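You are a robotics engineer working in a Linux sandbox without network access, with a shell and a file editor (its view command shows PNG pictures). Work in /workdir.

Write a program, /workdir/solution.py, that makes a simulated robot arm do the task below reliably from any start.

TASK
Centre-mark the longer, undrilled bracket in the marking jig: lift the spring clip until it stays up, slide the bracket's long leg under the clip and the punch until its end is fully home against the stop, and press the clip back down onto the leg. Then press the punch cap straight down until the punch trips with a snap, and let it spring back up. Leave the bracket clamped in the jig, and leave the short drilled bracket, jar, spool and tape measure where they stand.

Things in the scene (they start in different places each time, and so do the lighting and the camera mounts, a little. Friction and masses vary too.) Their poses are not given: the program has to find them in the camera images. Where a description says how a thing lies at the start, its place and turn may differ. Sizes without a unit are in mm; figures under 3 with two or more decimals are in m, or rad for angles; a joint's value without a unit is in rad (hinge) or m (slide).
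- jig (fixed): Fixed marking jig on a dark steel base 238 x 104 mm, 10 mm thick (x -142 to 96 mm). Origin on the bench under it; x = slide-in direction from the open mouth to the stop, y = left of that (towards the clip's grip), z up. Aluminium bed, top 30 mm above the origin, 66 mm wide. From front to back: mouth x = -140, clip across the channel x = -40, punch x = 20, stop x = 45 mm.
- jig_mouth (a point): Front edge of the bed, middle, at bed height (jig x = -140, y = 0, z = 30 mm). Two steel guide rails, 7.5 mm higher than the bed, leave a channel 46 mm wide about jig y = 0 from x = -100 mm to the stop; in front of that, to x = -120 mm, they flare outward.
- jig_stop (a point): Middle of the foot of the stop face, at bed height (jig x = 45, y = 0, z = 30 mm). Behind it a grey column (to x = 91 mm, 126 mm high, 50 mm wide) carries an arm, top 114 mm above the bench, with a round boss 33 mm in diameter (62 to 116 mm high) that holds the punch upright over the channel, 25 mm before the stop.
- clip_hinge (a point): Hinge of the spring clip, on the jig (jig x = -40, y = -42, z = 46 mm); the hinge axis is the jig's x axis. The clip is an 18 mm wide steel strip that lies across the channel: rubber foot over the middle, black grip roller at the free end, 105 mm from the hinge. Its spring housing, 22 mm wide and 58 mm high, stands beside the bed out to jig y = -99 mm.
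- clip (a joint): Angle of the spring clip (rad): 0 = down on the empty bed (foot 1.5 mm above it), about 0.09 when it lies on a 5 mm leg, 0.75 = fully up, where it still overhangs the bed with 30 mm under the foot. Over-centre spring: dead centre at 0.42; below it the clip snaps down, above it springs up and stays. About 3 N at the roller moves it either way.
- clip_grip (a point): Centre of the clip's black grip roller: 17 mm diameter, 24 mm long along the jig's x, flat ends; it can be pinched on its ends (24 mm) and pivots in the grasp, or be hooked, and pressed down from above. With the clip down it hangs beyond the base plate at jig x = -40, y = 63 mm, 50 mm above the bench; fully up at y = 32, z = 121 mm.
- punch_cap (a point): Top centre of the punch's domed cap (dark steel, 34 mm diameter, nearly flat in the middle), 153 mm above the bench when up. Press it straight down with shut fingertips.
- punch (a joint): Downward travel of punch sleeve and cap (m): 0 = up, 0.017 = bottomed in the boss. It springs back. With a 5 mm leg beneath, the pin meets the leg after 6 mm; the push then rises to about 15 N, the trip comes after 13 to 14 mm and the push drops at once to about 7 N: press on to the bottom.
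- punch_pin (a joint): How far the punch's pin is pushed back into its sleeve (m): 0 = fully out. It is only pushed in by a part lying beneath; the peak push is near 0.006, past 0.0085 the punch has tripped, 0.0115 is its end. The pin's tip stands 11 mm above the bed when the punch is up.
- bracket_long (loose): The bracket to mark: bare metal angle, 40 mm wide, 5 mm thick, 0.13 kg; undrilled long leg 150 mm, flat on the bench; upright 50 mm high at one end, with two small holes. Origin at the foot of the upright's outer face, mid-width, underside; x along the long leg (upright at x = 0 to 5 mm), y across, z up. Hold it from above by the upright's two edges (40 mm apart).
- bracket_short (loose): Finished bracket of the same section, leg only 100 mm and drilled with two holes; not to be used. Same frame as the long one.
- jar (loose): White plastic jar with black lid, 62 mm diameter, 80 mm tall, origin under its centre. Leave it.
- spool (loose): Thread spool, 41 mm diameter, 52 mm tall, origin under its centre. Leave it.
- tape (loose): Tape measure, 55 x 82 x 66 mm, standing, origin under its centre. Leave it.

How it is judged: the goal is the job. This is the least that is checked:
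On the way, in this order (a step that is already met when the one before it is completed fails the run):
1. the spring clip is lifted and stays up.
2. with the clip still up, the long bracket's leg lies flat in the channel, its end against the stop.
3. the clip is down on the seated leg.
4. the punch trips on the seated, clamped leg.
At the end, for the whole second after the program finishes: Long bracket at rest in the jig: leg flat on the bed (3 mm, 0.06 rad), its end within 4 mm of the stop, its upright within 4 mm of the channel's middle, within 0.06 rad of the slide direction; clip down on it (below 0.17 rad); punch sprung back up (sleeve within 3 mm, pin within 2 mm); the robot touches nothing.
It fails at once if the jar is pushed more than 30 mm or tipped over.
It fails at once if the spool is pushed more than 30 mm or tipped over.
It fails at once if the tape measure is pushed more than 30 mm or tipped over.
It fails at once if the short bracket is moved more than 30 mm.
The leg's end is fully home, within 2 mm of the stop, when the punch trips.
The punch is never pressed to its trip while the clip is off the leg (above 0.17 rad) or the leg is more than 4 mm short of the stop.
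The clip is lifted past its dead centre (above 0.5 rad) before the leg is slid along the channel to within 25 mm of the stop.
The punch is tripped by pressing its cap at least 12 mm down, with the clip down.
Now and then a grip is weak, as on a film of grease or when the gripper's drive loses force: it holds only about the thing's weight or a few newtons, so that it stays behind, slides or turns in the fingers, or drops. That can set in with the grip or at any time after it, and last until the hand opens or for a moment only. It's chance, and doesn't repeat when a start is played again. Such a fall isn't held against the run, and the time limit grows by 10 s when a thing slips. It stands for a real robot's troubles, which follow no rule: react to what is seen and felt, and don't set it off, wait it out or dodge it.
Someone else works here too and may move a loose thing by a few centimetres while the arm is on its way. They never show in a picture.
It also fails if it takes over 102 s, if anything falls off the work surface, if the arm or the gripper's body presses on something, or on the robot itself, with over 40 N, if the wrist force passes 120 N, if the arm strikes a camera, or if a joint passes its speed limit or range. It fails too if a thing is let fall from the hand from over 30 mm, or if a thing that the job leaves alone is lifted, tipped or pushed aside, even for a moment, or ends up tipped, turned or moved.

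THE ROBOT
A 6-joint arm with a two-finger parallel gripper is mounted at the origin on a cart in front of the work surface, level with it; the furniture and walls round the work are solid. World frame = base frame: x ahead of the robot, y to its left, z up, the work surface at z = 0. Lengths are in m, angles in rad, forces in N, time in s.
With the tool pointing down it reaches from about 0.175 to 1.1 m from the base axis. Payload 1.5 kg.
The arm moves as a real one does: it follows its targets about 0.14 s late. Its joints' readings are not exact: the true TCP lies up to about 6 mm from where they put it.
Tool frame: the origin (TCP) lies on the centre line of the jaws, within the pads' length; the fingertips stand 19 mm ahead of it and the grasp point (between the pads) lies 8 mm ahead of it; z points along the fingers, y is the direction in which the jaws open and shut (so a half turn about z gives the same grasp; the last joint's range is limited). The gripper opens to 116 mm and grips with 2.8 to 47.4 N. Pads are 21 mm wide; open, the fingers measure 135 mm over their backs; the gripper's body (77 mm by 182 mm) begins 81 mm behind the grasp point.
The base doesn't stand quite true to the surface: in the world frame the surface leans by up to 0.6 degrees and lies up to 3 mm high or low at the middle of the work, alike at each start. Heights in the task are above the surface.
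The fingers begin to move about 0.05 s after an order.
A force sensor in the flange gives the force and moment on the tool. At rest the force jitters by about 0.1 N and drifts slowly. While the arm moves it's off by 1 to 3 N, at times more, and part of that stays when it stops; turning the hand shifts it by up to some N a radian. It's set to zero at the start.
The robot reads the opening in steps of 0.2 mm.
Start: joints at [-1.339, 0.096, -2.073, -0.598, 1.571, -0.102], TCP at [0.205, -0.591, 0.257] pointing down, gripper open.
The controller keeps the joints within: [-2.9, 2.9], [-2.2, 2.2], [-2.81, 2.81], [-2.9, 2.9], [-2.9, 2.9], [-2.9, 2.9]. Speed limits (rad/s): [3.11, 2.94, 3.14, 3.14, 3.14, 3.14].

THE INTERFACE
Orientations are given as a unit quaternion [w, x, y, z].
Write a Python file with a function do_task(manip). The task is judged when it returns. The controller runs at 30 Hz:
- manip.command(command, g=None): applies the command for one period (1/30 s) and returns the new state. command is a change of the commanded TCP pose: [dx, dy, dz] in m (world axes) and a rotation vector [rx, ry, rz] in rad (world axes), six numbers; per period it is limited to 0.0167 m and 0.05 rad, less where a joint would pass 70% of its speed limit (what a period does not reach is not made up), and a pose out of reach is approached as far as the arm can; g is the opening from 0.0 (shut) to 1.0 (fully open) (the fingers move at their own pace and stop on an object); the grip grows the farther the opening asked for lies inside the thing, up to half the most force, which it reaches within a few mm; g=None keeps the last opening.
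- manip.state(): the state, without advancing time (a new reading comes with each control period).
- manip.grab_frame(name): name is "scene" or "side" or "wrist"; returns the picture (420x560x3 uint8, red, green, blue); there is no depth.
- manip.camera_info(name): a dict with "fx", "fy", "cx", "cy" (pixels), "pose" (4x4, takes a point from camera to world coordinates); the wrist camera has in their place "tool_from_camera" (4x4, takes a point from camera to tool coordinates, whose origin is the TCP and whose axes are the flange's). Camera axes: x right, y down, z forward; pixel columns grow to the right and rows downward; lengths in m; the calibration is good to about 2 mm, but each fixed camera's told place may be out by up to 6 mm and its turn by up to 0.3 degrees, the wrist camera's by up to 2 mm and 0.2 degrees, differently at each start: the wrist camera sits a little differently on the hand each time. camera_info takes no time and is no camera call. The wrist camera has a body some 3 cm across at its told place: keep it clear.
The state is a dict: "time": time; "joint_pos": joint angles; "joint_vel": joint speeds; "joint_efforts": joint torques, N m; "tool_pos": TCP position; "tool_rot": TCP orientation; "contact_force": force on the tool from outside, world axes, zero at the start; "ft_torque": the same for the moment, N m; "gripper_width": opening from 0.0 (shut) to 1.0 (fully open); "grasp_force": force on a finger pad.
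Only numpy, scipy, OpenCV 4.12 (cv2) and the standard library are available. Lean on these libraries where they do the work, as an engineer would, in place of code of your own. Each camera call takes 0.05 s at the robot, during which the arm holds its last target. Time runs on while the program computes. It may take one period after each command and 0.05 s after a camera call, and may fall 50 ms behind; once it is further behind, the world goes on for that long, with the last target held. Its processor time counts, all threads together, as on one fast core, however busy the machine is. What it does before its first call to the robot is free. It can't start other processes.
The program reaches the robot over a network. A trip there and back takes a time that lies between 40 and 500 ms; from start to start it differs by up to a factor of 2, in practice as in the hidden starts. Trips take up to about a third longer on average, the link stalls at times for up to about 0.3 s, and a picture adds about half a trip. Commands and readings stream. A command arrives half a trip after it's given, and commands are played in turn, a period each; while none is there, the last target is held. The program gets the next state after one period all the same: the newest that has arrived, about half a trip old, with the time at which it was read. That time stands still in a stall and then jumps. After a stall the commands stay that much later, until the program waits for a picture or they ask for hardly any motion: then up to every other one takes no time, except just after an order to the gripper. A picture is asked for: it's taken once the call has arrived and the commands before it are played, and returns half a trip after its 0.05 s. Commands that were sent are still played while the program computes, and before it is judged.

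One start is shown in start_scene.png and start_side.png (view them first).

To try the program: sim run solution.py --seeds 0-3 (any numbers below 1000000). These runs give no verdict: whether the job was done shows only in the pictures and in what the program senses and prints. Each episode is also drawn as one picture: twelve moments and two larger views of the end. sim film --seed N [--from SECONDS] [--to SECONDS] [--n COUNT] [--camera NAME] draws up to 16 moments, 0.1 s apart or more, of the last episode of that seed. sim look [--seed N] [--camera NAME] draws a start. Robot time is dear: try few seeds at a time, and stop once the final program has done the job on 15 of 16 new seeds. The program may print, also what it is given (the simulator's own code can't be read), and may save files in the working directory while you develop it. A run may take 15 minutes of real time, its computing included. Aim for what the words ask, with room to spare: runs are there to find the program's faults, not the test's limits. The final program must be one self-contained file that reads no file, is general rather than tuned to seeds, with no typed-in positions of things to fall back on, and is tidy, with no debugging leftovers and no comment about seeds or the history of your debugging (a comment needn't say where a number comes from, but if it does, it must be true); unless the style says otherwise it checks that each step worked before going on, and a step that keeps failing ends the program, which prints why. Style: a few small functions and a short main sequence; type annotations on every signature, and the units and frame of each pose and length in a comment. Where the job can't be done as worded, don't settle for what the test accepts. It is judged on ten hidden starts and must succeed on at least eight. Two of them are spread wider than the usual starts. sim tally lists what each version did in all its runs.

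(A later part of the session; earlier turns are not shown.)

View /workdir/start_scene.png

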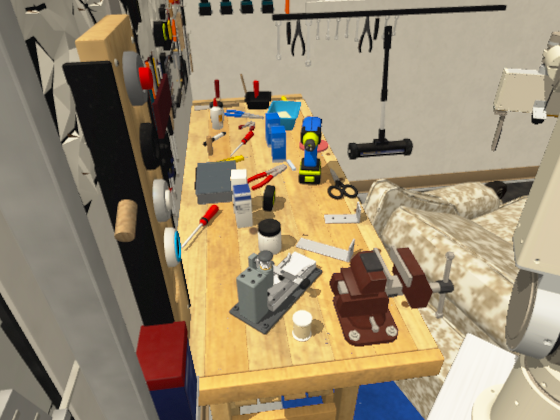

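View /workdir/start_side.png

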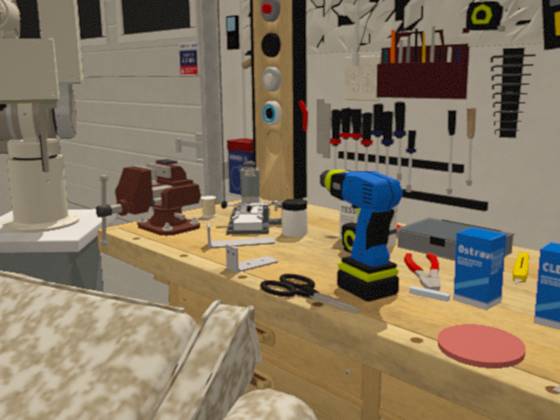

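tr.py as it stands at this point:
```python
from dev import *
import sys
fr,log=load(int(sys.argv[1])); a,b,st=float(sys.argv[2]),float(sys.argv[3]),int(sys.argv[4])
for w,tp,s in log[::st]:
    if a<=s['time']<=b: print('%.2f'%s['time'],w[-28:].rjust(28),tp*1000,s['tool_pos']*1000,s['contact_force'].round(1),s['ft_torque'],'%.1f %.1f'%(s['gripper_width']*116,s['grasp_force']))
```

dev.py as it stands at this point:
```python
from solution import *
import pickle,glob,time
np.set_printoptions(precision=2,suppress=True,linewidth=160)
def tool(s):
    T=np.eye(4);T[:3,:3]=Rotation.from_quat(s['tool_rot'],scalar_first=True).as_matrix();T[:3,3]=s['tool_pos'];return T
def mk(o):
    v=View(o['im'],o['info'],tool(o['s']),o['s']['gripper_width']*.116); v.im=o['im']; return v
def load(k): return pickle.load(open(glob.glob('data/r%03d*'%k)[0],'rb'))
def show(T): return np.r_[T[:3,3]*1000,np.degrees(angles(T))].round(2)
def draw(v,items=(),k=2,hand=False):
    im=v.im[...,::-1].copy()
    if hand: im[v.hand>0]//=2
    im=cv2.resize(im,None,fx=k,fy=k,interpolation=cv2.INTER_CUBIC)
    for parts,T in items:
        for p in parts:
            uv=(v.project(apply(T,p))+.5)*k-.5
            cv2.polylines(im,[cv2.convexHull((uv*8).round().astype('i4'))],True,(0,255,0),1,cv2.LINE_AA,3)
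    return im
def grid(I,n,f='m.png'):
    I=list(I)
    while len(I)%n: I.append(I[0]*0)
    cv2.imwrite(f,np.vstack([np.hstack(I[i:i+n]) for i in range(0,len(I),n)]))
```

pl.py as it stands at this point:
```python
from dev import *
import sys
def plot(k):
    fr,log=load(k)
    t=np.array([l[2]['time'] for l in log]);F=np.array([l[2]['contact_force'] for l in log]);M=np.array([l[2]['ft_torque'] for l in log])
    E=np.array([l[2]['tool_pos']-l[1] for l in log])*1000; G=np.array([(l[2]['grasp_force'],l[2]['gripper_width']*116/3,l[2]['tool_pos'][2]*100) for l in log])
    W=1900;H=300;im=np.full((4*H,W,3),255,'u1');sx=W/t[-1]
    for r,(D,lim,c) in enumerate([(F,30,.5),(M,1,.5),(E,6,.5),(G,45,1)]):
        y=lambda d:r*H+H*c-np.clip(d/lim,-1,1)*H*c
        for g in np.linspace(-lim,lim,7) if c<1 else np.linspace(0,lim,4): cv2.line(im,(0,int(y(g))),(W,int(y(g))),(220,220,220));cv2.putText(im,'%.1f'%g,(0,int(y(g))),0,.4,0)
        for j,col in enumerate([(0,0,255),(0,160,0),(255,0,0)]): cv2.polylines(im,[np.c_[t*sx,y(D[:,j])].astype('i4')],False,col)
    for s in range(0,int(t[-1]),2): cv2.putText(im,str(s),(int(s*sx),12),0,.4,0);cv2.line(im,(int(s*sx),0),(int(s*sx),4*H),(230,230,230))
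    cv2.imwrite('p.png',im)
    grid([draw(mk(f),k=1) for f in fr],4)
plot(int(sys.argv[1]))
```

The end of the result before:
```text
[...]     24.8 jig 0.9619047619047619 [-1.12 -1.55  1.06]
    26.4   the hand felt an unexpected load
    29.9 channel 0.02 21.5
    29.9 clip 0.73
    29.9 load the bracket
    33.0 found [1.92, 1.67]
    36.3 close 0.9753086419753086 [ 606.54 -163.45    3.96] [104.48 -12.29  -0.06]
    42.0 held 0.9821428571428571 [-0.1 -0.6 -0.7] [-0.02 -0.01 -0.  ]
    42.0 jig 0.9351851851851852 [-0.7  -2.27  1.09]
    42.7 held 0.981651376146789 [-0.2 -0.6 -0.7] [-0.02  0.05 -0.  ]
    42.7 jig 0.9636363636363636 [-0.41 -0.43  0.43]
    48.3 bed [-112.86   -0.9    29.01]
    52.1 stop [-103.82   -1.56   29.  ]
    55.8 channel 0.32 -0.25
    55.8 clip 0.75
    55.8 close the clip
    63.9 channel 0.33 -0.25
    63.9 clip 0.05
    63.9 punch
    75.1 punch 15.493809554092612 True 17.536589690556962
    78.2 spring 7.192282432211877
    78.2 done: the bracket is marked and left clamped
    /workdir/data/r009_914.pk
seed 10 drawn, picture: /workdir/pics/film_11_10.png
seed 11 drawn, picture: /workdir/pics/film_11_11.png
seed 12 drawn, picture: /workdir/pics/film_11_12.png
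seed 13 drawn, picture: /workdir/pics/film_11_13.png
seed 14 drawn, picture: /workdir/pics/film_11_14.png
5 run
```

```bash
cd /workdir; python3 tr.py 7 22 29 4; echo; python3 tr.py 8 19 24 4; echo;  python3 tr.py 8 33.5 36 4; echo; python3 tr.py 9 24.8 28 2; python3 -c "
from dev import *
I=[]
for k,idx in [(7,(6,7,8,9)),(8,(5,6,10,11)),(9,(8,9,11,12))]:
    fr,l=load(k); I+=[draw(mk(fr[i]),k=1) for i in idx]
grid(I,4)"; sim film --seed 14 --from 24.6 --to 27.6 --n 8 --camera wrist; sim film --seed 11 --from 22.5 --to 28.5 --n 12 --camera side
```

View /workdir/m.png

```text
22.06 acket/carry/move/follow/step [ 560.25 -358.15  140.09] [ 562.13 -359.86  140.84] [ 1.9  1.3 -1.6] [-0.03  0.09 -0.  ] 39.7 23.7
22.20 acket/carry/move/follow/step [ 554.32 -355.01  139.98] [ 562.16 -359.87  140.88] [ 2.1  1.5 -0.1] [ 0.03 -0.04 -0.  ] 39.8 15.0
22.29 acket/carry/move/follow/step [ 545.61 -350.07  139.81] [ 562.17 -359.89  141.79] [ 2.4  1.5 -2.2] [-0.03 -0.01 -0.  ] 39.7 23.7
22.47 acket/carry/move/follow/step [ 535.13 -343.46  139.6 ] [ 555.42 -354.61  141.98] [ 2.   1.2 -1.9] [-0.02  0.08 -0.01] 39.7 23.7
22.60 acket/carry/move/follow/step [ 523.84 -335.32  139.35] [ 548.55 -349.2   140.91] [ 2.   1.2 -1.6] [-0.03  0.05 -0.01] 39.7 23.7
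22.73 acket/carry/move/follow/step [ 512.56 -325.77  139.07] [ 539.78 -342.36  140.82] [ 2.   1.2 -2.2] [-0.    0.04 -0.  ] 39.7 23.7
22.87 acket/carry/move/follow/step [ 501.9  -315.03  138.79] [ 528.73 -334.56  140.65] [ 2.4  1.  -1.1] [-0.03  0.05 -0.01] 39.7 23.7
23.00 acket/carry/move/follow/step [ 492.28 -303.39  138.51] [ 517.45 -325.76  140.63] [ 1.6  2.5 -0.4] [0.02 0.03 0.  ] 39.7 23.7
23.14 move/follow/move/follow/step [ 486.44 -294.95  138.35] [ 505.65 -316.32  140.85] [4.3 0.7 0.5] [-0.13 -0.66 -0.33] 39.7 23.7
23.27 move/follow/move/follow/step [ 495.77 -304.97  139.23] [ 495.86 -307.9   141.35] [3.5 0.1 0.6] [ 0.02 -0.39 -0.18] 39.7 23.7
23.40 move/follow/move/follow/step [ 506.75 -316.77  140.26] [ 488.47 -299.01  140.53] [0.9 3.3 0.7] [0.34 0.02 0.03] 39.7 23.7
23.52 bracket/carry/look/hold/step [ 508.74 -318.91  140.44] [ 491.09 -300.89  140.39] [ 0.5  3.5 -2.3] [0.03 0.18 0.02] 39.7 23.7
23.66 bracket/carry/look/hold/step [ 508.74 -318.91  140.44] [ 502.69 -309.93  141.87] [ 1.5  2.2 -1.1] [-0.08  0.   -0.01] 39.7 23.7
24.00 et/put_down/move/follow/step [ 508.86 -319.04  140.44] [ 508.42 -317.26  141.42] [ 1.5  2.3 -1.5] [-0.05  0.06  0.  ] 39.7 23.7
24.12 et/put_down/move/follow/step [ 511.61 -321.98  140.44] [ 508.56 -318.41  141.39] [ 2.   2.2 -1.4] [-0.05  0.06 -0.01] 39.7 23.7
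24.27 et/put_down/move/follow/step [ 517.41 -327.74  140.44] [ 509.48 -319.99  141.24] [ 1.4  2.2 -1.7] [-0.02  0.08  0.  ] 39.7 23.7
24.38 et/put_down/move/follow/step [ 525.6  -334.97  140.44] [ 512.62 -323.34  141.19] [ 1.4  2.7 -2. ] [-0.01  0.09 -0.01] 39.7 23.7
24.52 et/put_down/move/follow/step [ 535.34 -342.51  140.44] [ 518.95 -329.44  141.21] [ 1.2  2.6 -1.1] [-0.01  0.09  0.  ] 39.7 23.7
24.66 et/put_down/move/follow/step [ 545.52 -349.41  140.44] [ 527.91 -337.1   141.15] [ 0.   1.4 -1.5] [-0.04  0.06 -0.  ] 39.7 23.7
24.79 et/put_down/move/follow/step [ 554.62 -354.92  140.44] [ 537.55 -344.77  141.12] [ 1.3  1.2 -0.4] [-0.02  0.07 -0.  ] 39.7 23.7
24.93 et/put_down/move/follow/step [ 560.82 -358.39  140.44] [ 546.96 -352.22  141.1 ] [ 1.2  1.3 -1.2] [-0.05  0.07 -0.01] 39.7 23.7
25.05 et/put_down/move/follow/step [ 562.42 -359.25  140.36] [ 554.37 -358.1   141.1 ] [ 1.6  1.3 -1.9] [-0.04  0.05 -0.  ] 39.7 23.7
25.19 et/put_down/move/follow/step [ 562.42 -359.25  138.47] [ 559.44 -362.15  141.13] [ 2.2  0.5 -1.2] [-0.03  0.05 -0.  ] 39.7 23.7
25.32 et/put_down/move/follow/step [ 562.42 -359.25  134.36] [ 560.72 -362.18  140.73] [ 1.3  0.8 -1.3] [-0.02  0.08  0.01] 39.7 23.7
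25.46 et/put_down/move/follow/step [ 562.42 -359.25  128.4 ] [ 561.29 -360.3   138.28] [ 1.2  1.2 -1. ] [-0.01  0.06  0.  ] 39.7 23.7
25.58 et/put_down/move/follow/step [ 562.42 -359.25  120.94] [ 562.45 -360.15  134.8 ] [ 1.4  1.3 -0.5] [-0.01  0.06 -0.01] 39.7 23.7
25.73 et/put_down/move/follow/step [ 562.42 -359.25  112.34] [ 563.97 -360.86  129.32] [ 1.9  1.7 -0.5] [0.01 0.07 0.01] 39.7 23.7
25.85 et/put_down/move/follow/step [ 562.42 -359.25  102.98] [ 564.95 -361.55  123.  ] [ 1.7  1.2 -0.7] [-0.02  0.05 -0.  ] 39.7 23.7
25.98 et/put_down/move/follow/step [ 562.42 -359.25   93.21] [ 563.85 -360.67  113.12] [ 1.1  0.9 -0.9] [-0.    0.07 -0.  ] 39.7 23.7
26.12 et/put_down/move/follow/step [ 562.42 -359.25   83.39] [ 562.86 -359.9   102.09] [ 1.7  1.3 -1.4] [-0.01  0.06  0.01] 39.7 23.7
26.25 et/put_down/move/follow/step [ 562.42 -359.25   73.9 ] [ 562.7  -359.81   92.82] [ 1.5  0.9 -1.1] [-0.03  0.08 -0.  ] 39.7 23.7
26.39 et/put_down/move/follow/step [ 562.42 -359.25   65.08] [ 562.62 -359.75   82.41] [ 1.5  0.2 -1.3] [-0.    0.08  0.01] 39.7 23.7
26.52 et/put_down/move/follow/step [ 562.42 -359.25   57.3 ] [ 562.54 -359.69   73.  ] [ 1.8  0.9 -1. ] [-0.01  0.07  0.  ] 39.7 23.7
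26.66 et/put_down/move/follow/step [ 562.42 -359.25   50.93] [ 562.51 -359.65   64.38] [ 1.9  0.9 -0.9] [-0.01  0.06  0.  ] 39.7 23.7
26.79 et/put_down/move/follow/step [ 562.42 -359.25   46.32] [ 562.73 -359.82   57.2 ] [2.  1.1 1.5] [ 0.06 -0.17  0.01] 39.7 23.7
26.93 et/put_down/move/follow/step [ 562.42 -359.25   43.84] [ 562.53 -359.65   51.11] [1.4 1.3 0.9] [ 0.03 -0.18 -0.  ] 39.7 23.7
27.06 t_down/feel/settle/hold/step [ 562.42 -359.25   43.52] [ 562.27 -359.45   46.62] [1.4 0.8 1.3] [ 0.03 -0.17 -0.01] 39.7 23.7
27.18 t_down/feel/settle/hold/step [ 562.42 -359.25   43.52] [ 562.13 -359.33   44.49] [1.5 1.1 1.2] [ 0.   -0.17 -0.01] 39.7 23.7
27.32 cket/put_down/feel/hold/step [ 562.42 -359.25   43.52] [ 562.17 -359.37   44.2 ] [1.5 1.1 1.5] [ 0.07 -0.18  0.02] 39.7 23.7
27.46 d_bracket/put_down/feel/step [ 562.42 -359.25   43.32] [ 562.17 -359.38   44.21] [1.5 1.3 1.5] [ 0.07 -0.17  0.02] 39.7 23.7
27.58 d_bracket/put_down/feel/step [ 562.42 -359.25   42.52] [ 562.19 -359.37   44.21] [1.5 1.2 1.2] [ 0.07 -0.16  0.03] 39.7 23.7
27.73 d_bracket/put_down/feel/step [ 562.42 -359.25   41.72] [ 562.2  -359.38   43.84] [1.3 1.  1.6] [ 0.05 -0.19 -0.  ] 39.7 23.7
27.86 d_bracket/put_down/feel/step [ 562.42 -359.25   40.92] [ 562.28 -359.44   43.02] [0.8 1.8 6.1] [ 0.15 -0.09  0.04] 39.7 23.7
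27.98 d_bracket/put_down/feel/step [ 562.42 -359.25   40.12] [ 562.68 -359.75   42.96] [0.4 2.4 8.9] [ 0.17 -0.05  0.06] 39.7 23.7
28.09 t_down/feel/move/follow/step [ 562.42 -359.25   42.96] [ 563.   -360.     42.89] [ 0.2  2.7 12.6] [0.22 0.   0.06] 39.7 23.7
28.26       mark_bracket/jaws/step [ 562.42 -359.25   42.96] [ 563.22 -360.19   42.86] [ 0.2  2.7 13.9] [0.2  0.01 0.06] 39.7 23.7
28.38       mark_bracket/jaws/step [ 562.42 -359.25   42.96] [ 563.13 -360.11   42.73] [3.  1.1 3.6] [-0.02 -0.25 -0.  ] 40.2 1.3
28.52       mark_bracket/jaws/step [ 562.42 -359.25   42.96] [ 562.23 -359.54   41.87] [1.5 1.6 0.3] [ 0.01 -0.01  0.01] 55.6 0.0
28.65 nspect/rise/move/follow/step [ 562.42 -359.25   45.9 ] [ 561.83 -359.23   41.48] [1.6 1.4 0.3] [ 0.02  0.   -0.01] 59.3 0.0
28.79 nspect/rise/move/follow/step [ 562.42 -359.25   66.33] [ 561.58 -359.04   41.25] [1.4 1.3 0.4] [ 0.02 -0.02 -0.  ] 59.7 0.0
28.92 nspect/rise/move/follow/step [ 562.42 -359.25   99.22] [ 561.36 -358.87   42.49] [ 2.3  1.2 -0.5] [ 0.01 -0.01 -0.  ] 59.7 0.0

19.05 racket/grip/move/follow/step [ 514.   -184.79   47.7 ] [ 514.   -185.25   63.2 ] [ 0.5 -0.6  0.6] [ 0.04  0.   -0.02] 63.9 0.0
19.18 racket/grip/move/follow/step [ 514.   -184.79   42.94] [ 513.8  -185.17   55.85] [ 0.4 -0.4  0.3] [ 0.06  0.01 -0.02] 63.9 0.0
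19.31 racket/grip/move/follow/step [ 514.   -184.79   41.14] [ 513.48 -184.99   48.88] [ 0.5 -0.5  0.4] [ 0.05  0.01 -0.03] 63.9 0.0
19.45 racket/grip/settle/hold/step [ 514.   -184.79   41.14] [ 513.12 -184.81   43.54] [ 0.6 -0.5  0.8] [ 0.05  0.   -0.03] 63.9 0.0
19.57 oad_bracket/grip/settle/step [ 514.   -184.79   41.14] [ 513.   -184.76   41.55] [ 0.2 -1.   0.3] [ 0.05  0.   -0.02] 63.9 0.0
19.71 /load_bracket/grip/jaws/step [ 514.   -184.79   41.14] [ 513.17 -184.84   41.53] [ 0.3 -0.8  0.5] [ 0.05  0.   -0.03] 63.9 0.0
19.85 /load_bracket/grip/jaws/step [ 514.   -184.79   41.14] [ 513.22 -184.87   41.57] [ 0.6 -0.7  0.3] [ 0.06  0.01 -0.02] 55.9 0.0
19.98 /load_bracket/grip/jaws/step [ 514.   -184.79   41.14] [ 513.23 -184.81   41.56] [1.1 1.5 0.1] [ 0.39 -0.04 -0.02] 40.2 0.3
20.11 /load_bracket/grip/jaws/step [ 514.   -184.79   41.14] [ 513.18 -184.93   41.57] [ 0.4 -0.6  0.1] [ 0.02 -0.02 -0.03] 39.7 23.7
20.25 /load_bracket/grip/jaws/step [ 514.   -184.79   41.14] [ 513.18 -184.93   41.58] [ 0.5 -0.8  0.5] [-0.03  0.02 -0.03] 39.8 5.7
20.34 /load_bracket/grip/jaws/step [ 514.   -184.79   41.14] [ 513.19 -184.92   41.57] [ 0.6 -0.9  0.5] [-0.04  0.02 -0.04] 40.0 5.0
20.51 acket/carry/move/follow/step [ 514.   -184.79   49.48] [ 513.2  -184.94   41.58] [ 0.5 -0.9  0.2] [-0.04  0.03 -0.03] 40.0 5.0
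20.64 acket/carry/move/follow/step [ 514.   -184.79   60.45] [ 513.79 -185.22   41.92] [ 0.5 -0.3 -0.1] [ 0.04  0.05 -0.03] 39.8 5.0
20.77 bracket/carry/look/hold/step [ 514.   -184.79   61.14] [ 513.3  -184.98   46.46] [ 0.  -0.9 -0.9] [ 0.01  0.01 -0.03] 39.8 5.0
20.91 bracket/carry/look/hold/step [ 514.   -184.79   61.14] [ 514.97 -185.8    59.02] [ 0.4 -0.1 -0. ] [ 0.06  0.02 -0.03] 39.8 5.0
21.29 et/put_down/move/follow/step [ 514.   -184.79   60.64] [ 514.9  -185.78   62.62] [ 0.7 -1.   0.2] [-0.01 -0.03 -0.03] 39.8 5.0
21.43 et/put_down/move/follow/step [ 514.   -184.79   52.67] [ 514.82 -185.73   62.55] [ 0.9 -1.   0.3] [ 0.   -0.04 -0.03] 39.8 5.0
21.55 et/put_down/move/follow/step [ 514.   -184.79   46.61] [ 514.77 -185.72   62.36] [ 0.7 -1.3  0.9] [-0.02 -0.02 -0.04] 39.8 5.0
21.67 t_down/feel/settle/hold/step [ 514.   -184.79   46.61] [ 514.75 -185.69   57.59] [ 0.7 -1.2  1.8] [ 0.11 -0.03 -0.04] 39.8 5.0
21.83 et/put_down/feel/settle/step [ 514.   -184.79   46.61] [ 513.5  -185.1    47.88] [ 0.3 -1.3  0.5] [-0.05  0.01 -0.01] 40.0 5.0
21.95 cket/put_down/feel/hold/step [ 514.   -184.79   46.61] [ 513.6  -185.12   46.94] [ 0.4 -0.6  0.2] [ 0.04  0.08 -0.04] 39.8 5.0
22.08 d_bracket/put_down/feel/step [ 514.   -184.79   46.61] [ 513.86 -185.25   47.16] [ 0.3 -0.3 -0.1] [ 0.07  0.06 -0.03] 39.8 5.0
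22.22 d_bracket/put_down/feel/step [ 514.   -184.79   45.81] [ 513.99 -185.32   47.27] [ 0.7 -0.3 -0.1] [ 0.06  0.06 -0.03] 39.8 5.0
22.36 d_bracket/put_down/feel/step [ 514.   -184.79   45.01] [ 514.12 -185.38   47.39] [ 0.4 -0.5 -0.2] [ 0.06  0.06 -0.03] 39.8 5.0
22.49 d_bracket/put_down/feel/step [ 514.   -184.79   44.21] [ 514.43 -185.52   47.37] [ 0.5 -0.2  0.6] [ 0.09  0.03 -0.03] 39.8 5.0
22.63 d_bracket/put_down/feel/step [ 514.   -184.79   43.41] [ 514.26 -185.46   46.2 ] [ 0.5 -0.8  0.6] [ 0.   -0.   -0.04] 40.0 5.0
22.73 d_bracket/put_down/feel/step [ 514.   -184.79   42.61] [ 514.12 -185.41   45.37] [ 0.7 -1.3  0.3] [-0.04  0.01 -0.03] 40.0 5.0
22.89 d_bracket/put_down/feel/step [ 514.   -184.79   41.81] [ 513.99 -185.33   44.24] [ 0.7 -1.3  1. ] [-0.03  0.01 -0.03] 40.0 5.0
23.02 d_bracket/put_down/feel/step [ 514.   -184.79   41.01] [ 513.91 -185.29   43.44] [ 0.6 -1.3  1.1] [-0.03 -0.01 -0.02] 40.0 5.0
23.15 d_bracket/put_down/feel/step [ 514.   -184.79   40.21] [ 513.84 -185.26   42.6 ] [ 0.1 -1.2  1. ] [-0.03  0.02 -0.02] 40.0 5.0
23.28 d_bracket/put_down/feel/step [ 514.   -184.79   39.41] [ 513.77 -185.24   41.81] [ 0.3 -1.1  0.8] [-0.04  0.02 -0.04] 40.0 5.0
23.43 d_bracket/put_down/feel/step [ 514.   -184.79   38.61] [ 513.7  -185.19   40.86] [ 0.4 -0.9  1. ] [-0.04  0.01 -0.02] 40.0 5.0
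23.54 d_bracket/put_down/feel/step [ 514.   -184.79   37.81] [ 513.63 -185.17   40.17] [ 0.5 -1.   0.9] [-0.05  0.01 -0.03] 40.0 5.0
23.68 d_bracket/put_down/feel/step [ 514.   -184.79   37.61] [ 513.57 -185.13   39.29] [ 0.5 -1.2  0.4] [-0.04  0.02 -0.04] 40.0 5.0
23.82 d_bracket/put_down/feel/step [ 514.   -184.79   37.61] [ 513.49 -185.09   38.46] [ 0.6 -1.1  0.7] [-0.05  0.01 -0.04] 40.0 5.0
23.93 d_bracket/put_down/feel/step [ 514.   -184.79   37.61] [ 513.42 -185.04   38.05] [ 0.9 -0.9  0.7] [-0.05  0.03 -0.04] 40.0 5.0

33.53 racket/grip/settle/hold/step [ 515.17 -185.55   40.45] [ 514.84 -185.77   52.38] [ 0.8 -1.1  0.6] [ 0.06  0.01 -0.03] 63.9 0.0
33.68 racket/grip/settle/hold/step [ 515.17 -185.55   40.45] [ 514.43 -185.57   45.31] [ 0.4 -0.5  0.5] [ 0.06 -0.   -0.03] 63.9 0.0
33.81 oad_bracket/grip/settle/step [ 515.17 -185.55   40.45] [ 514.15 -185.43   41.68] [ 0.8 -0.9  0.3] [ 0.07  0.02 -0.04] 63.9 0.0
33.95 /load_bracket/grip/jaws/step [ 515.17 -185.55   40.45] [ 514.2  -185.44   40.73] [ 0.8 -1.   0.5] [ 0.07  0.   -0.03] 63.9 0.0
34.08 /load_bracket/grip/jaws/step [ 515.17 -185.55   40.45] [ 514.31 -185.52   40.84] [ 0.6 -0.8  0.5] [ 0.06  0.02 -0.03] 63.9 0.0
34.22 /load_bracket/grip/jaws/step [ 515.17 -185.55   40.45] [ 514.33 -185.52   40.85] [ 0.8 -0.9  0.5] [ 0.07  0.   -0.04] 51.8 0.0
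34.33 /load_bracket/grip/jaws/step [ 515.17 -185.55   40.45] [ 514.32 -185.57   40.86] [ 0.8 -0.6  0.3] [ 0.09 -0.   -0.02] 39.7 23.7
34.48 /load_bracket/grip/jaws/step [ 515.17 -185.55   40.45] [ 514.31 -185.57   40.85] [ 0.8 -0.8  0.3] [ 0.05  0.   -0.03] 39.7 23.7
34.62 /load_bracket/grip/jaws/step [ 515.17 -185.55   40.45] [ 514.3  -185.58   40.85] [ 0.7 -1.2  0.5] [-0.04  0.02 -0.04] 39.8 8.5
34.75 acket/carry/move/follow/step [ 515.17 -185.55   42.98] [ 514.77 -185.8    41.11] [ 0.8 -0.9  0.1] [ 0.06  0.05 -0.03] 39.8 8.5
34.88 acket/carry/move/follow/step [ 515.17 -185.55   55.27] [ 515.19 -186.     41.36] [ 0.4 -0.6 -0.3] [ 0.06  0.04 -0.02] 39.8 8.5
35.01 bracket/carry/look/hold/step [ 515.17 -185.55   60.45] [ 515.19 -186.01   42.31] [ 0.4 -0.8 -1.1] [-0.   -0.03 -0.03] 39.8 8.5
35.11 bracket/carry/look/hold/step [ 515.17 -185.55   60.45] [ 514.84 -185.83   48.58] [ 0.4 -1.4 -1.7] [ 0.06  0.03 -0.03] 39.8 8.5
35.26 bracket/carry/look/hold/step [ 515.17 -185.55   60.45] [ 516.8  -186.81   60.95] [ 0.9 -1.7 -0.5] [ 0.06  0.03 -0.04] 39.8 8.5
35.66 et/put_down/move/follow/step [ 515.17 -185.55   56.94] [ 516.32 -186.58   62.08] [ 0.9 -0.9  0.7] [-0.02 -0.05 -0.03] 39.7 8.5
35.78 et/put_down/move/follow/step [ 515.17 -185.55   48.61] [ 516.28 -186.55   62.04] [ 0.8 -0.8  1. ] [-0.02 -0.05 -0.03] 39.7 8.5
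35.92 t_down/feel/settle/hold/step [ 515.17 -185.55   46.9 ] [ 516.04 -186.41   59.25] [ 0.2 -0.5  1.1] [ 0.11  0.   -0.02] 39.8 8.5

24.88 _in_channel/move/follow/step [ 601.28 -119.49  137.28] [ 601.48 -120.33  138.96] [ 0.6  0.6 -1. ] [-0.04 -0.03 -0.01] 39.7 23.7
24.95 _in_channel/move/follow/step [ 601.2  -119.16  134.96] [ 601.43 -120.32  138.94] [ 0.8  0.4 -0.7] [-0.04 -0.01  0.  ] 39.7 23.7
25.02 _in_channel/move/follow/step [ 601.09 -118.66  131.41] [ 601.43 -120.3   138.95] [ 0.4  0.8 -1.4] [-0.04 -0.   -0.01] 39.7 23.7
25.07 _in_channel/move/follow/step [ 600.95 -118.03  126.89] [ 601.5  -120.33  138.99] [ 0.8  0.5 -1.2] [-0.03 -0.01 -0.01] 39.7 23.7
25.12 _in_channel/move/follow/step [ 600.78 -117.29  121.66] [ 601.74 -120.41  139.17] [ 0.6  0.5 -1.1] [-0.05 -0.   -0.  ] 39.7 23.7
25.22 _in_channel/move/follow/step [ 600.6  -116.5   115.97] [ 602.54 -120.03  138.83] [ 0.4  0.6 -0.5] [-0.03 -0.02 -0.  ] 39.7 23.7
25.27 _in_channel/move/follow/step [ 600.42 -115.67  110.09] [ 602.7  -119.52  136.24] [ 1.   1.  -0.7] [-0.04 -0.01  0.01] 39.7 23.7
25.36 _in_channel/move/follow/step [ 600.24 -114.86  104.28] [ 602.15 -118.5   129.47] [ 0.7  0.1 -1.8] [-0.04 -0.02 -0.  ] 39.7 23.7
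25.38 _in_channel/move/follow/step [ 600.06 -114.09   98.79] [ 601.89 -118.17  127.03] [ 0.1 -0.  -1.7] [-0.03 -0.01  0.  ] 39.7 23.7
25.38 _in_channel/move/follow/step [ 599.91 -113.4    93.88] [ 601.89 -118.17  127.03] [ 0.1 -0.  -1.7] [-0.03 -0.01  0.  ] 39.7 23.7
25.52 _in_channel/move/follow/step [ 599.78 -112.83   89.81] [ 600.52 -116.22  112.72] [ 0.4  0.9 -1.8] [-0.05 -0.02 -0.01] 39.7 23.7
25.62 _in_channel/move/follow/step [ 599.69 -112.41   86.85] [ 599.5  -115.15  105.36] [ 0.3  0.8 -1.7] [-0.03  0.01 -0.01] 39.7 23.7
25.69 _in_channel/move/follow/step [ 599.64 -112.18   85.24] [ 599.9  -114.88  102.82] [ 0.3  0.7 -0.8] [-0.05 -0.02 -0.  ] 39.7 23.7
25.76 move/follow/move/follow/step [ 599.68 -112.27   85.76] [ 602.3  -115.09  101.59] [-6.2  1.7 24.3] [0.48 0.97 0.08] 39.7 23.8
25.79 move/follow/move/follow/step [ 599.99 -113.03   90.39] [ 603.74 -115.26  101.16] [-6.7  1.8 30.5] [0.52 1.06 0.09] 39.7 23.8
25.88 move/follow/move/follow/step [ 600.4  -114.04   96.61] [ 606.09 -115.5    98.86] [-9.  -0.9 40.4] [0.   1.23 0.06] 40.3 24.2
25.95 move/follow/move/follow/step [ 600.71 -114.79  101.25] [ 606.95 -115.63   97.03] [-9.4 -1.6 44. ] [-0.15  1.31  0.04] 41.2 24.7
26.02 et/put_down/move/follow/step [ 600.76 -115.04  101.97] [ 607.27 -115.71   95.78] [-8.9 -2.7 44.6] [-0.27  1.11  0.01] 41.9 25.0
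26.08 et/put_down/move/follow/step [ 600.75 -116.07  101.97] [ 607.27 -115.71   95.8 ] [-8.4 -2.6 42.8] [-0.27  1.06  0.03] 41.9 24.9
26.15 et/put_down/move/follow/step [ 600.73 -118.06  101.97] [ 606.47 -115.38   96.26] [-1.1 -1.3 23. ] [-0.23 -0.11 -0.05] 41.9 24.0
26.22 move/follow/move/follow/step [ 601.08 -119.08  101.56] [ 603.66 -114.43   96.7 ] [1.  0.6 5. ] [-0.05 -0.05 -0.01] 41.7 23.1
26.28 move/follow/move/follow/step [ 603.12 -117.24   99.19] [ 601.74 -113.73   97.67] [ 0.5  1.1 -1.4] [-0.04  0.03 -0.  ] 41.2 22.9
26.34 move/follow/move/follow/step [ 605.17 -115.39   96.82] [ 601.22 -113.53   98.64] [ 0.8  0.6 -1.1] [-0.04 -0.    0.  ] 41.0 23.0
26.42       mark_bracket/jaws/step [ 605.52 -115.07   96.41] [ 600.74 -113.45   99.33] [ 1.2  1.  -1.2] [ 0.01 -0.02 -0.01] 41.0 23.0
26.49       mark_bracket/jaws/step [ 605.52 -115.07   96.41] [ 600.34 -114.68   99.61] [ 0.5  0.5 -1.1] [-0.06 -0.02  0.01] 41.0 23.0
26.55       mark_bracket/jaws/step [ 605.52 -115.07   96.41] [ 600.23 -115.31   99.62] [ 0.2  0.4 -1.3] [-0.06  0.01 -0.01] 41.0 23.0
26.62       mark_bracket/jaws/step [ 605.52 -115.07   96.41] [ 601.94 -115.82  100.38] [ 0.8  1.9 -0.7] [-0.03  0.01 -0.02] 41.0 23.0
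26.68       mark_bracket/jaws/step [ 605.52 -115.07   96.41] [ 603.91 -116.42  100.18] [0.7 1.  0.1] [0.02 0.   0.  ] 43.1 0.1
26.75       mark_bracket/jaws/step [ 605.52 -115.07   96.41] [ 604.31 -116.54   98.78] [ 0.2  0.5 -0.2] [-0.    0.03 -0.01] 50.1 0.1
26.82       mark_bracket/jaws/step [ 605.52 -115.07   96.41] [ 604.45 -116.57   97.74] [-0.   0.7 -0.4] [ 0.02  0.03 -0.02] 58.1 0.0
26.88 nspect/rise/move/follow/step [ 605.52 -115.07   97.18] [ 604.55 -116.62   97.39] [ 0.1  0.6 -0.1] [ 0.03  0.03 -0.01] 60.2 0.0
26.94 nspect/rise/move/follow/step [ 605.52 -115.07  102.88] [ 604.62 -116.62   97.25] [-0.2  0.9 -0.3] [ 0.02  0.03 -0.  ] 60.9 0.0
27.00 nspect/rise/move/follow/step [ 605.52 -115.07  112.97] [ 604.67 -116.65   97.17] [-0.1  0.7  0.2] [ 0.03  0.04 -0.02] 61.0 0.0
27.09 nspect/rise/move/follow/step [ 605.52 -115.07  126.11] [ 604.69 -116.66   97.04] [ 0.   0.8 -0.1] [ 0.01  0.03 -0.01] 61.0 0.1
27.16 nspect/rise/move/follow/step [ 605.52 -115.07  140.94] [ 604.68 -116.66   97.04] [ 0.   0.8 -0. ] [ 0.    0.04 -0.01] 61.0 0.1
27.22 nspect/rise/move/follow/step [ 605.52 -115.07  156.11] [ 604.67 -116.66   97.25] [ 0.   0.8 -0.9] [ 0.03  0.03 -0.01] 61.0 0.0
27.27 nspect/rise/move/follow/step [ 605.52 -115.07  170.27] [ 603.94 -116.35   98.8 ] [ 0.9  0.5 -1. ] [ 0.03  0.   -0.01] 61.0 0.0
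27.35 nspect/rise/move/follow/step [ 605.52 -115.07  182.06] [ 602.   -115.61  107.2 ] [ 0.8  0.1 -1.2] [ 0.03  0.04 -0.  ] 61.0 0.0
27.43 nspect/rise/move/follow/step [ 605.52 -115.07  190.12] [ 602.42 -115.42  121.47] [ 0.3  1.4 -0.7] [ 0.02  0.02 -0.01] 61.0 0.0
27.48 nspect/rise/move/follow/step [ 605.52 -115.07  193.11] [ 603.18 -115.51  134.61] [ 0.7  1.  -0.4] [ 0.04  0.01 -0.01] 61.0 0.0
27.56 ket/inspect/move/follow/step [ 604.9  -114.58  193.21] [ 604.06 -115.67  151.96] [0.6 1.  0.2] [ 0.03  0.02 -0.01] 61.0 0.0
27.62 ket/inspect/move/follow/step [ 603.1  -113.14  193.49] [ 604.6  -115.81  164.68] [1.6 1.4 0.4] [ 0.02  0.01 -0.01] 61.0 0.0
27.68 ket/inspect/move/follow/step [ 600.21 -110.83  193.94] [ 605.09 -115.92  175.76] [0.8 1.  1.2] [ 0.03  0.01 -0.02] 61.0 0.0
27.74 ket/inspect/move/follow/step [ 596.33 -107.73  194.54] [ 605.59 -116.04  185.32] [0.1 0.7 1.3] [ 0.03  0.01 -0.02] 61.0 0.0
27.82 ket/inspect/move/follow/step [ 591.55 -103.91  195.29] [ 605.69 -115.94  190.97] [-0.4  0.6  0.6] [ 0.02 -0.01 -0.  ] 61.0 0.0
27.87 ket/inspect/move/follow/step [585.95 -99.45 196.16] [ 605.23 -115.43  192.28] [-0.   0.9 -1.1] [0.04 0.02 0.01] 61.0 0.0
27.96 ket/inspect/move/follow/step [579.64 -94.41 197.14] [ 605.22 -114.19  194.99] [ 0.8  1.1 -0.4] [ 0.   -0.01  0.  ] 61.0 0.0
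picture: /workdir/pics/part_0_14.png
picture: /workdir/pics/part_1_11.png
```

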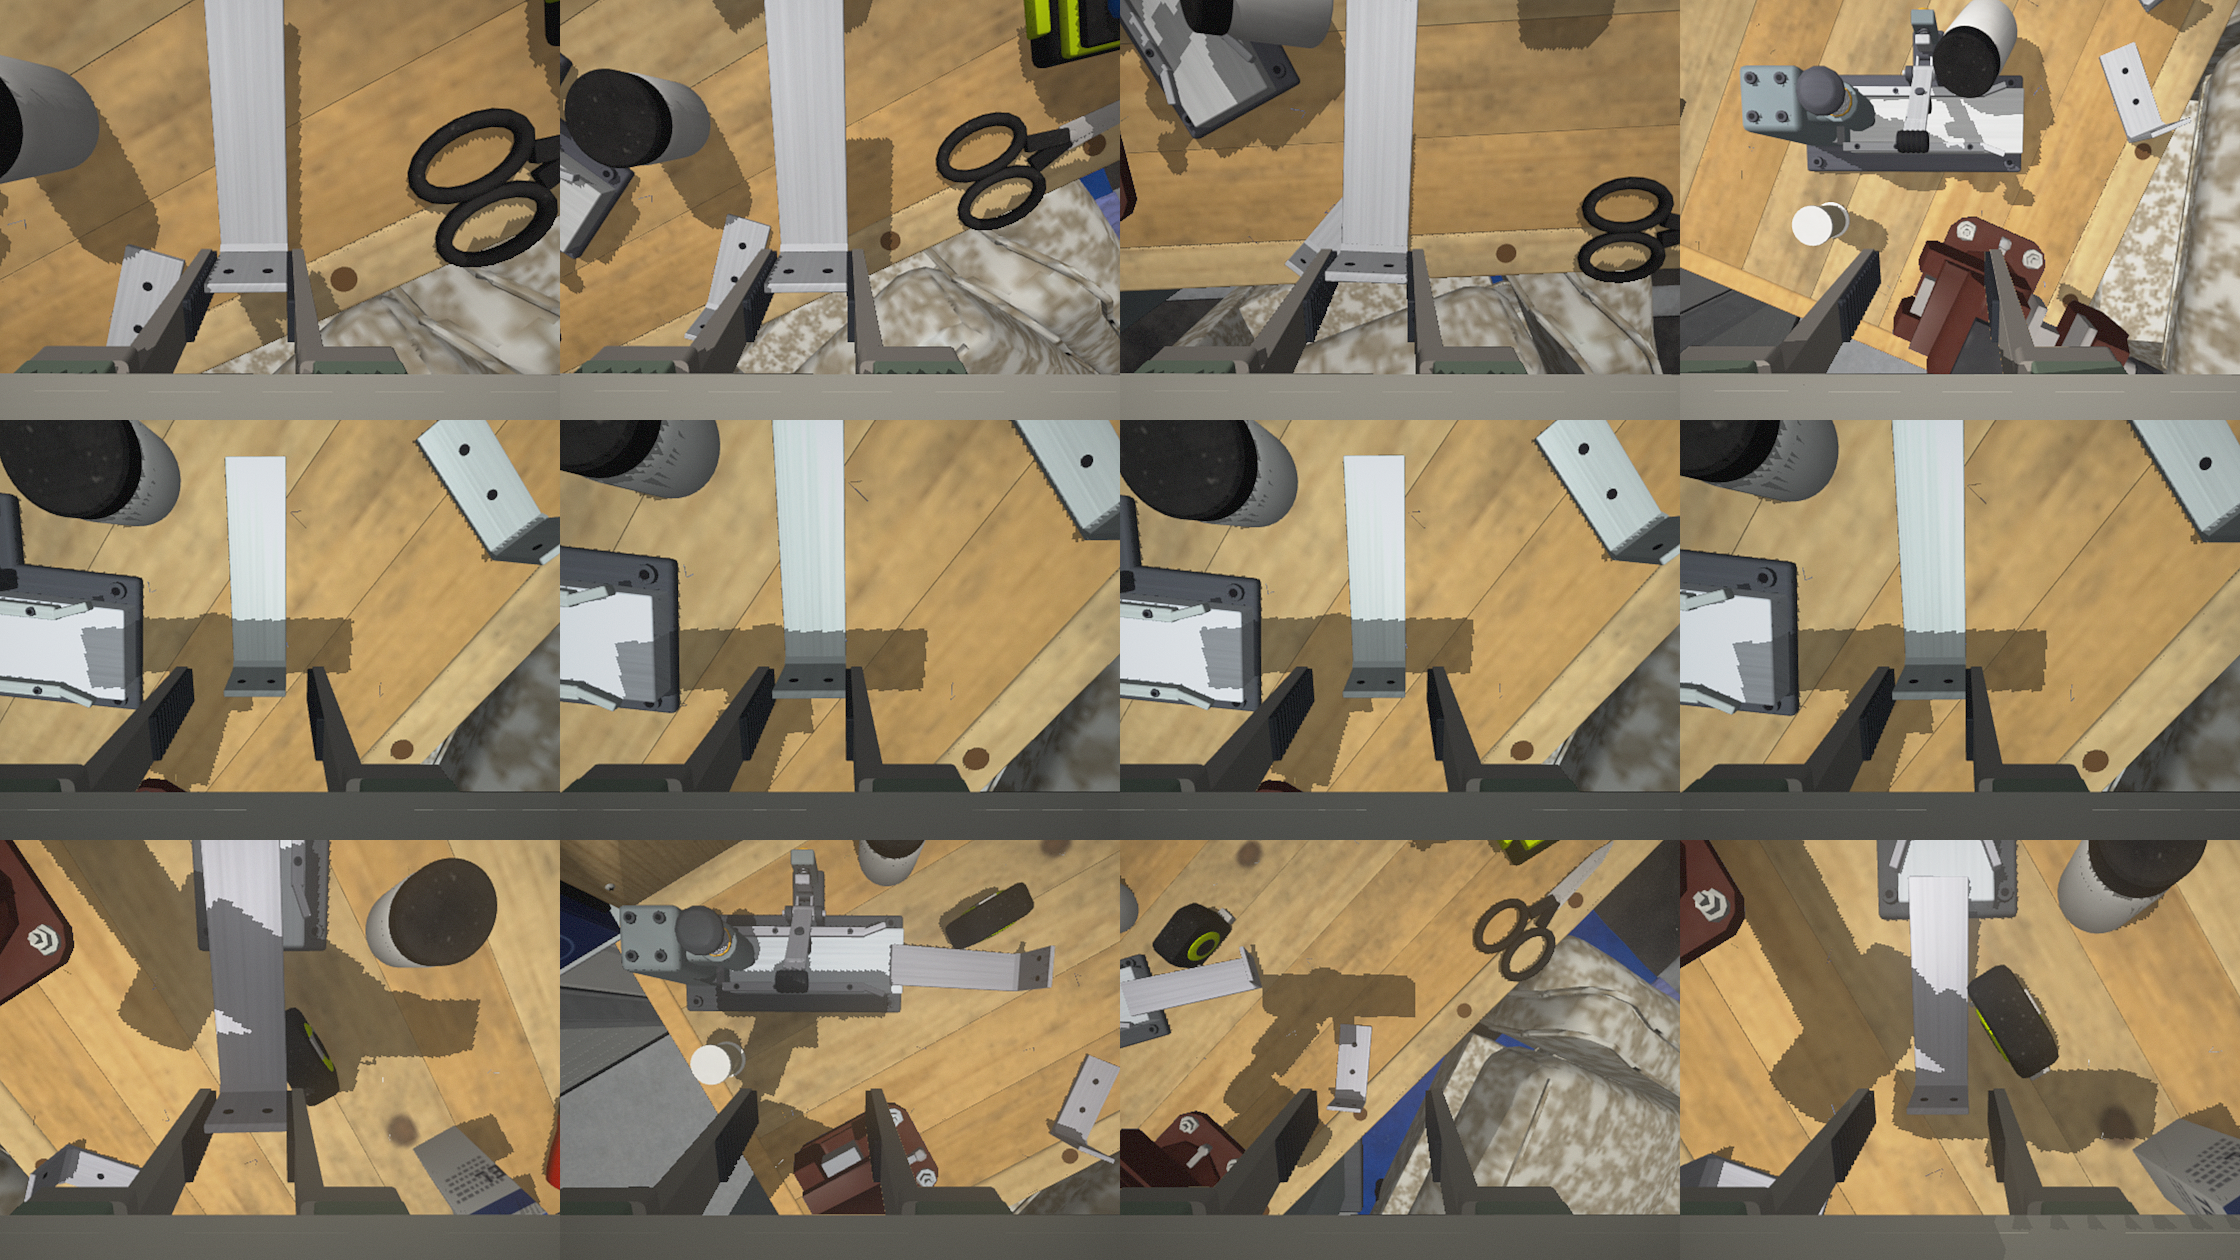

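```bash
cd /workdir; python3 pl.py 9
```

View /workdir/m.png

View /workdir/pics/part_1_11.png

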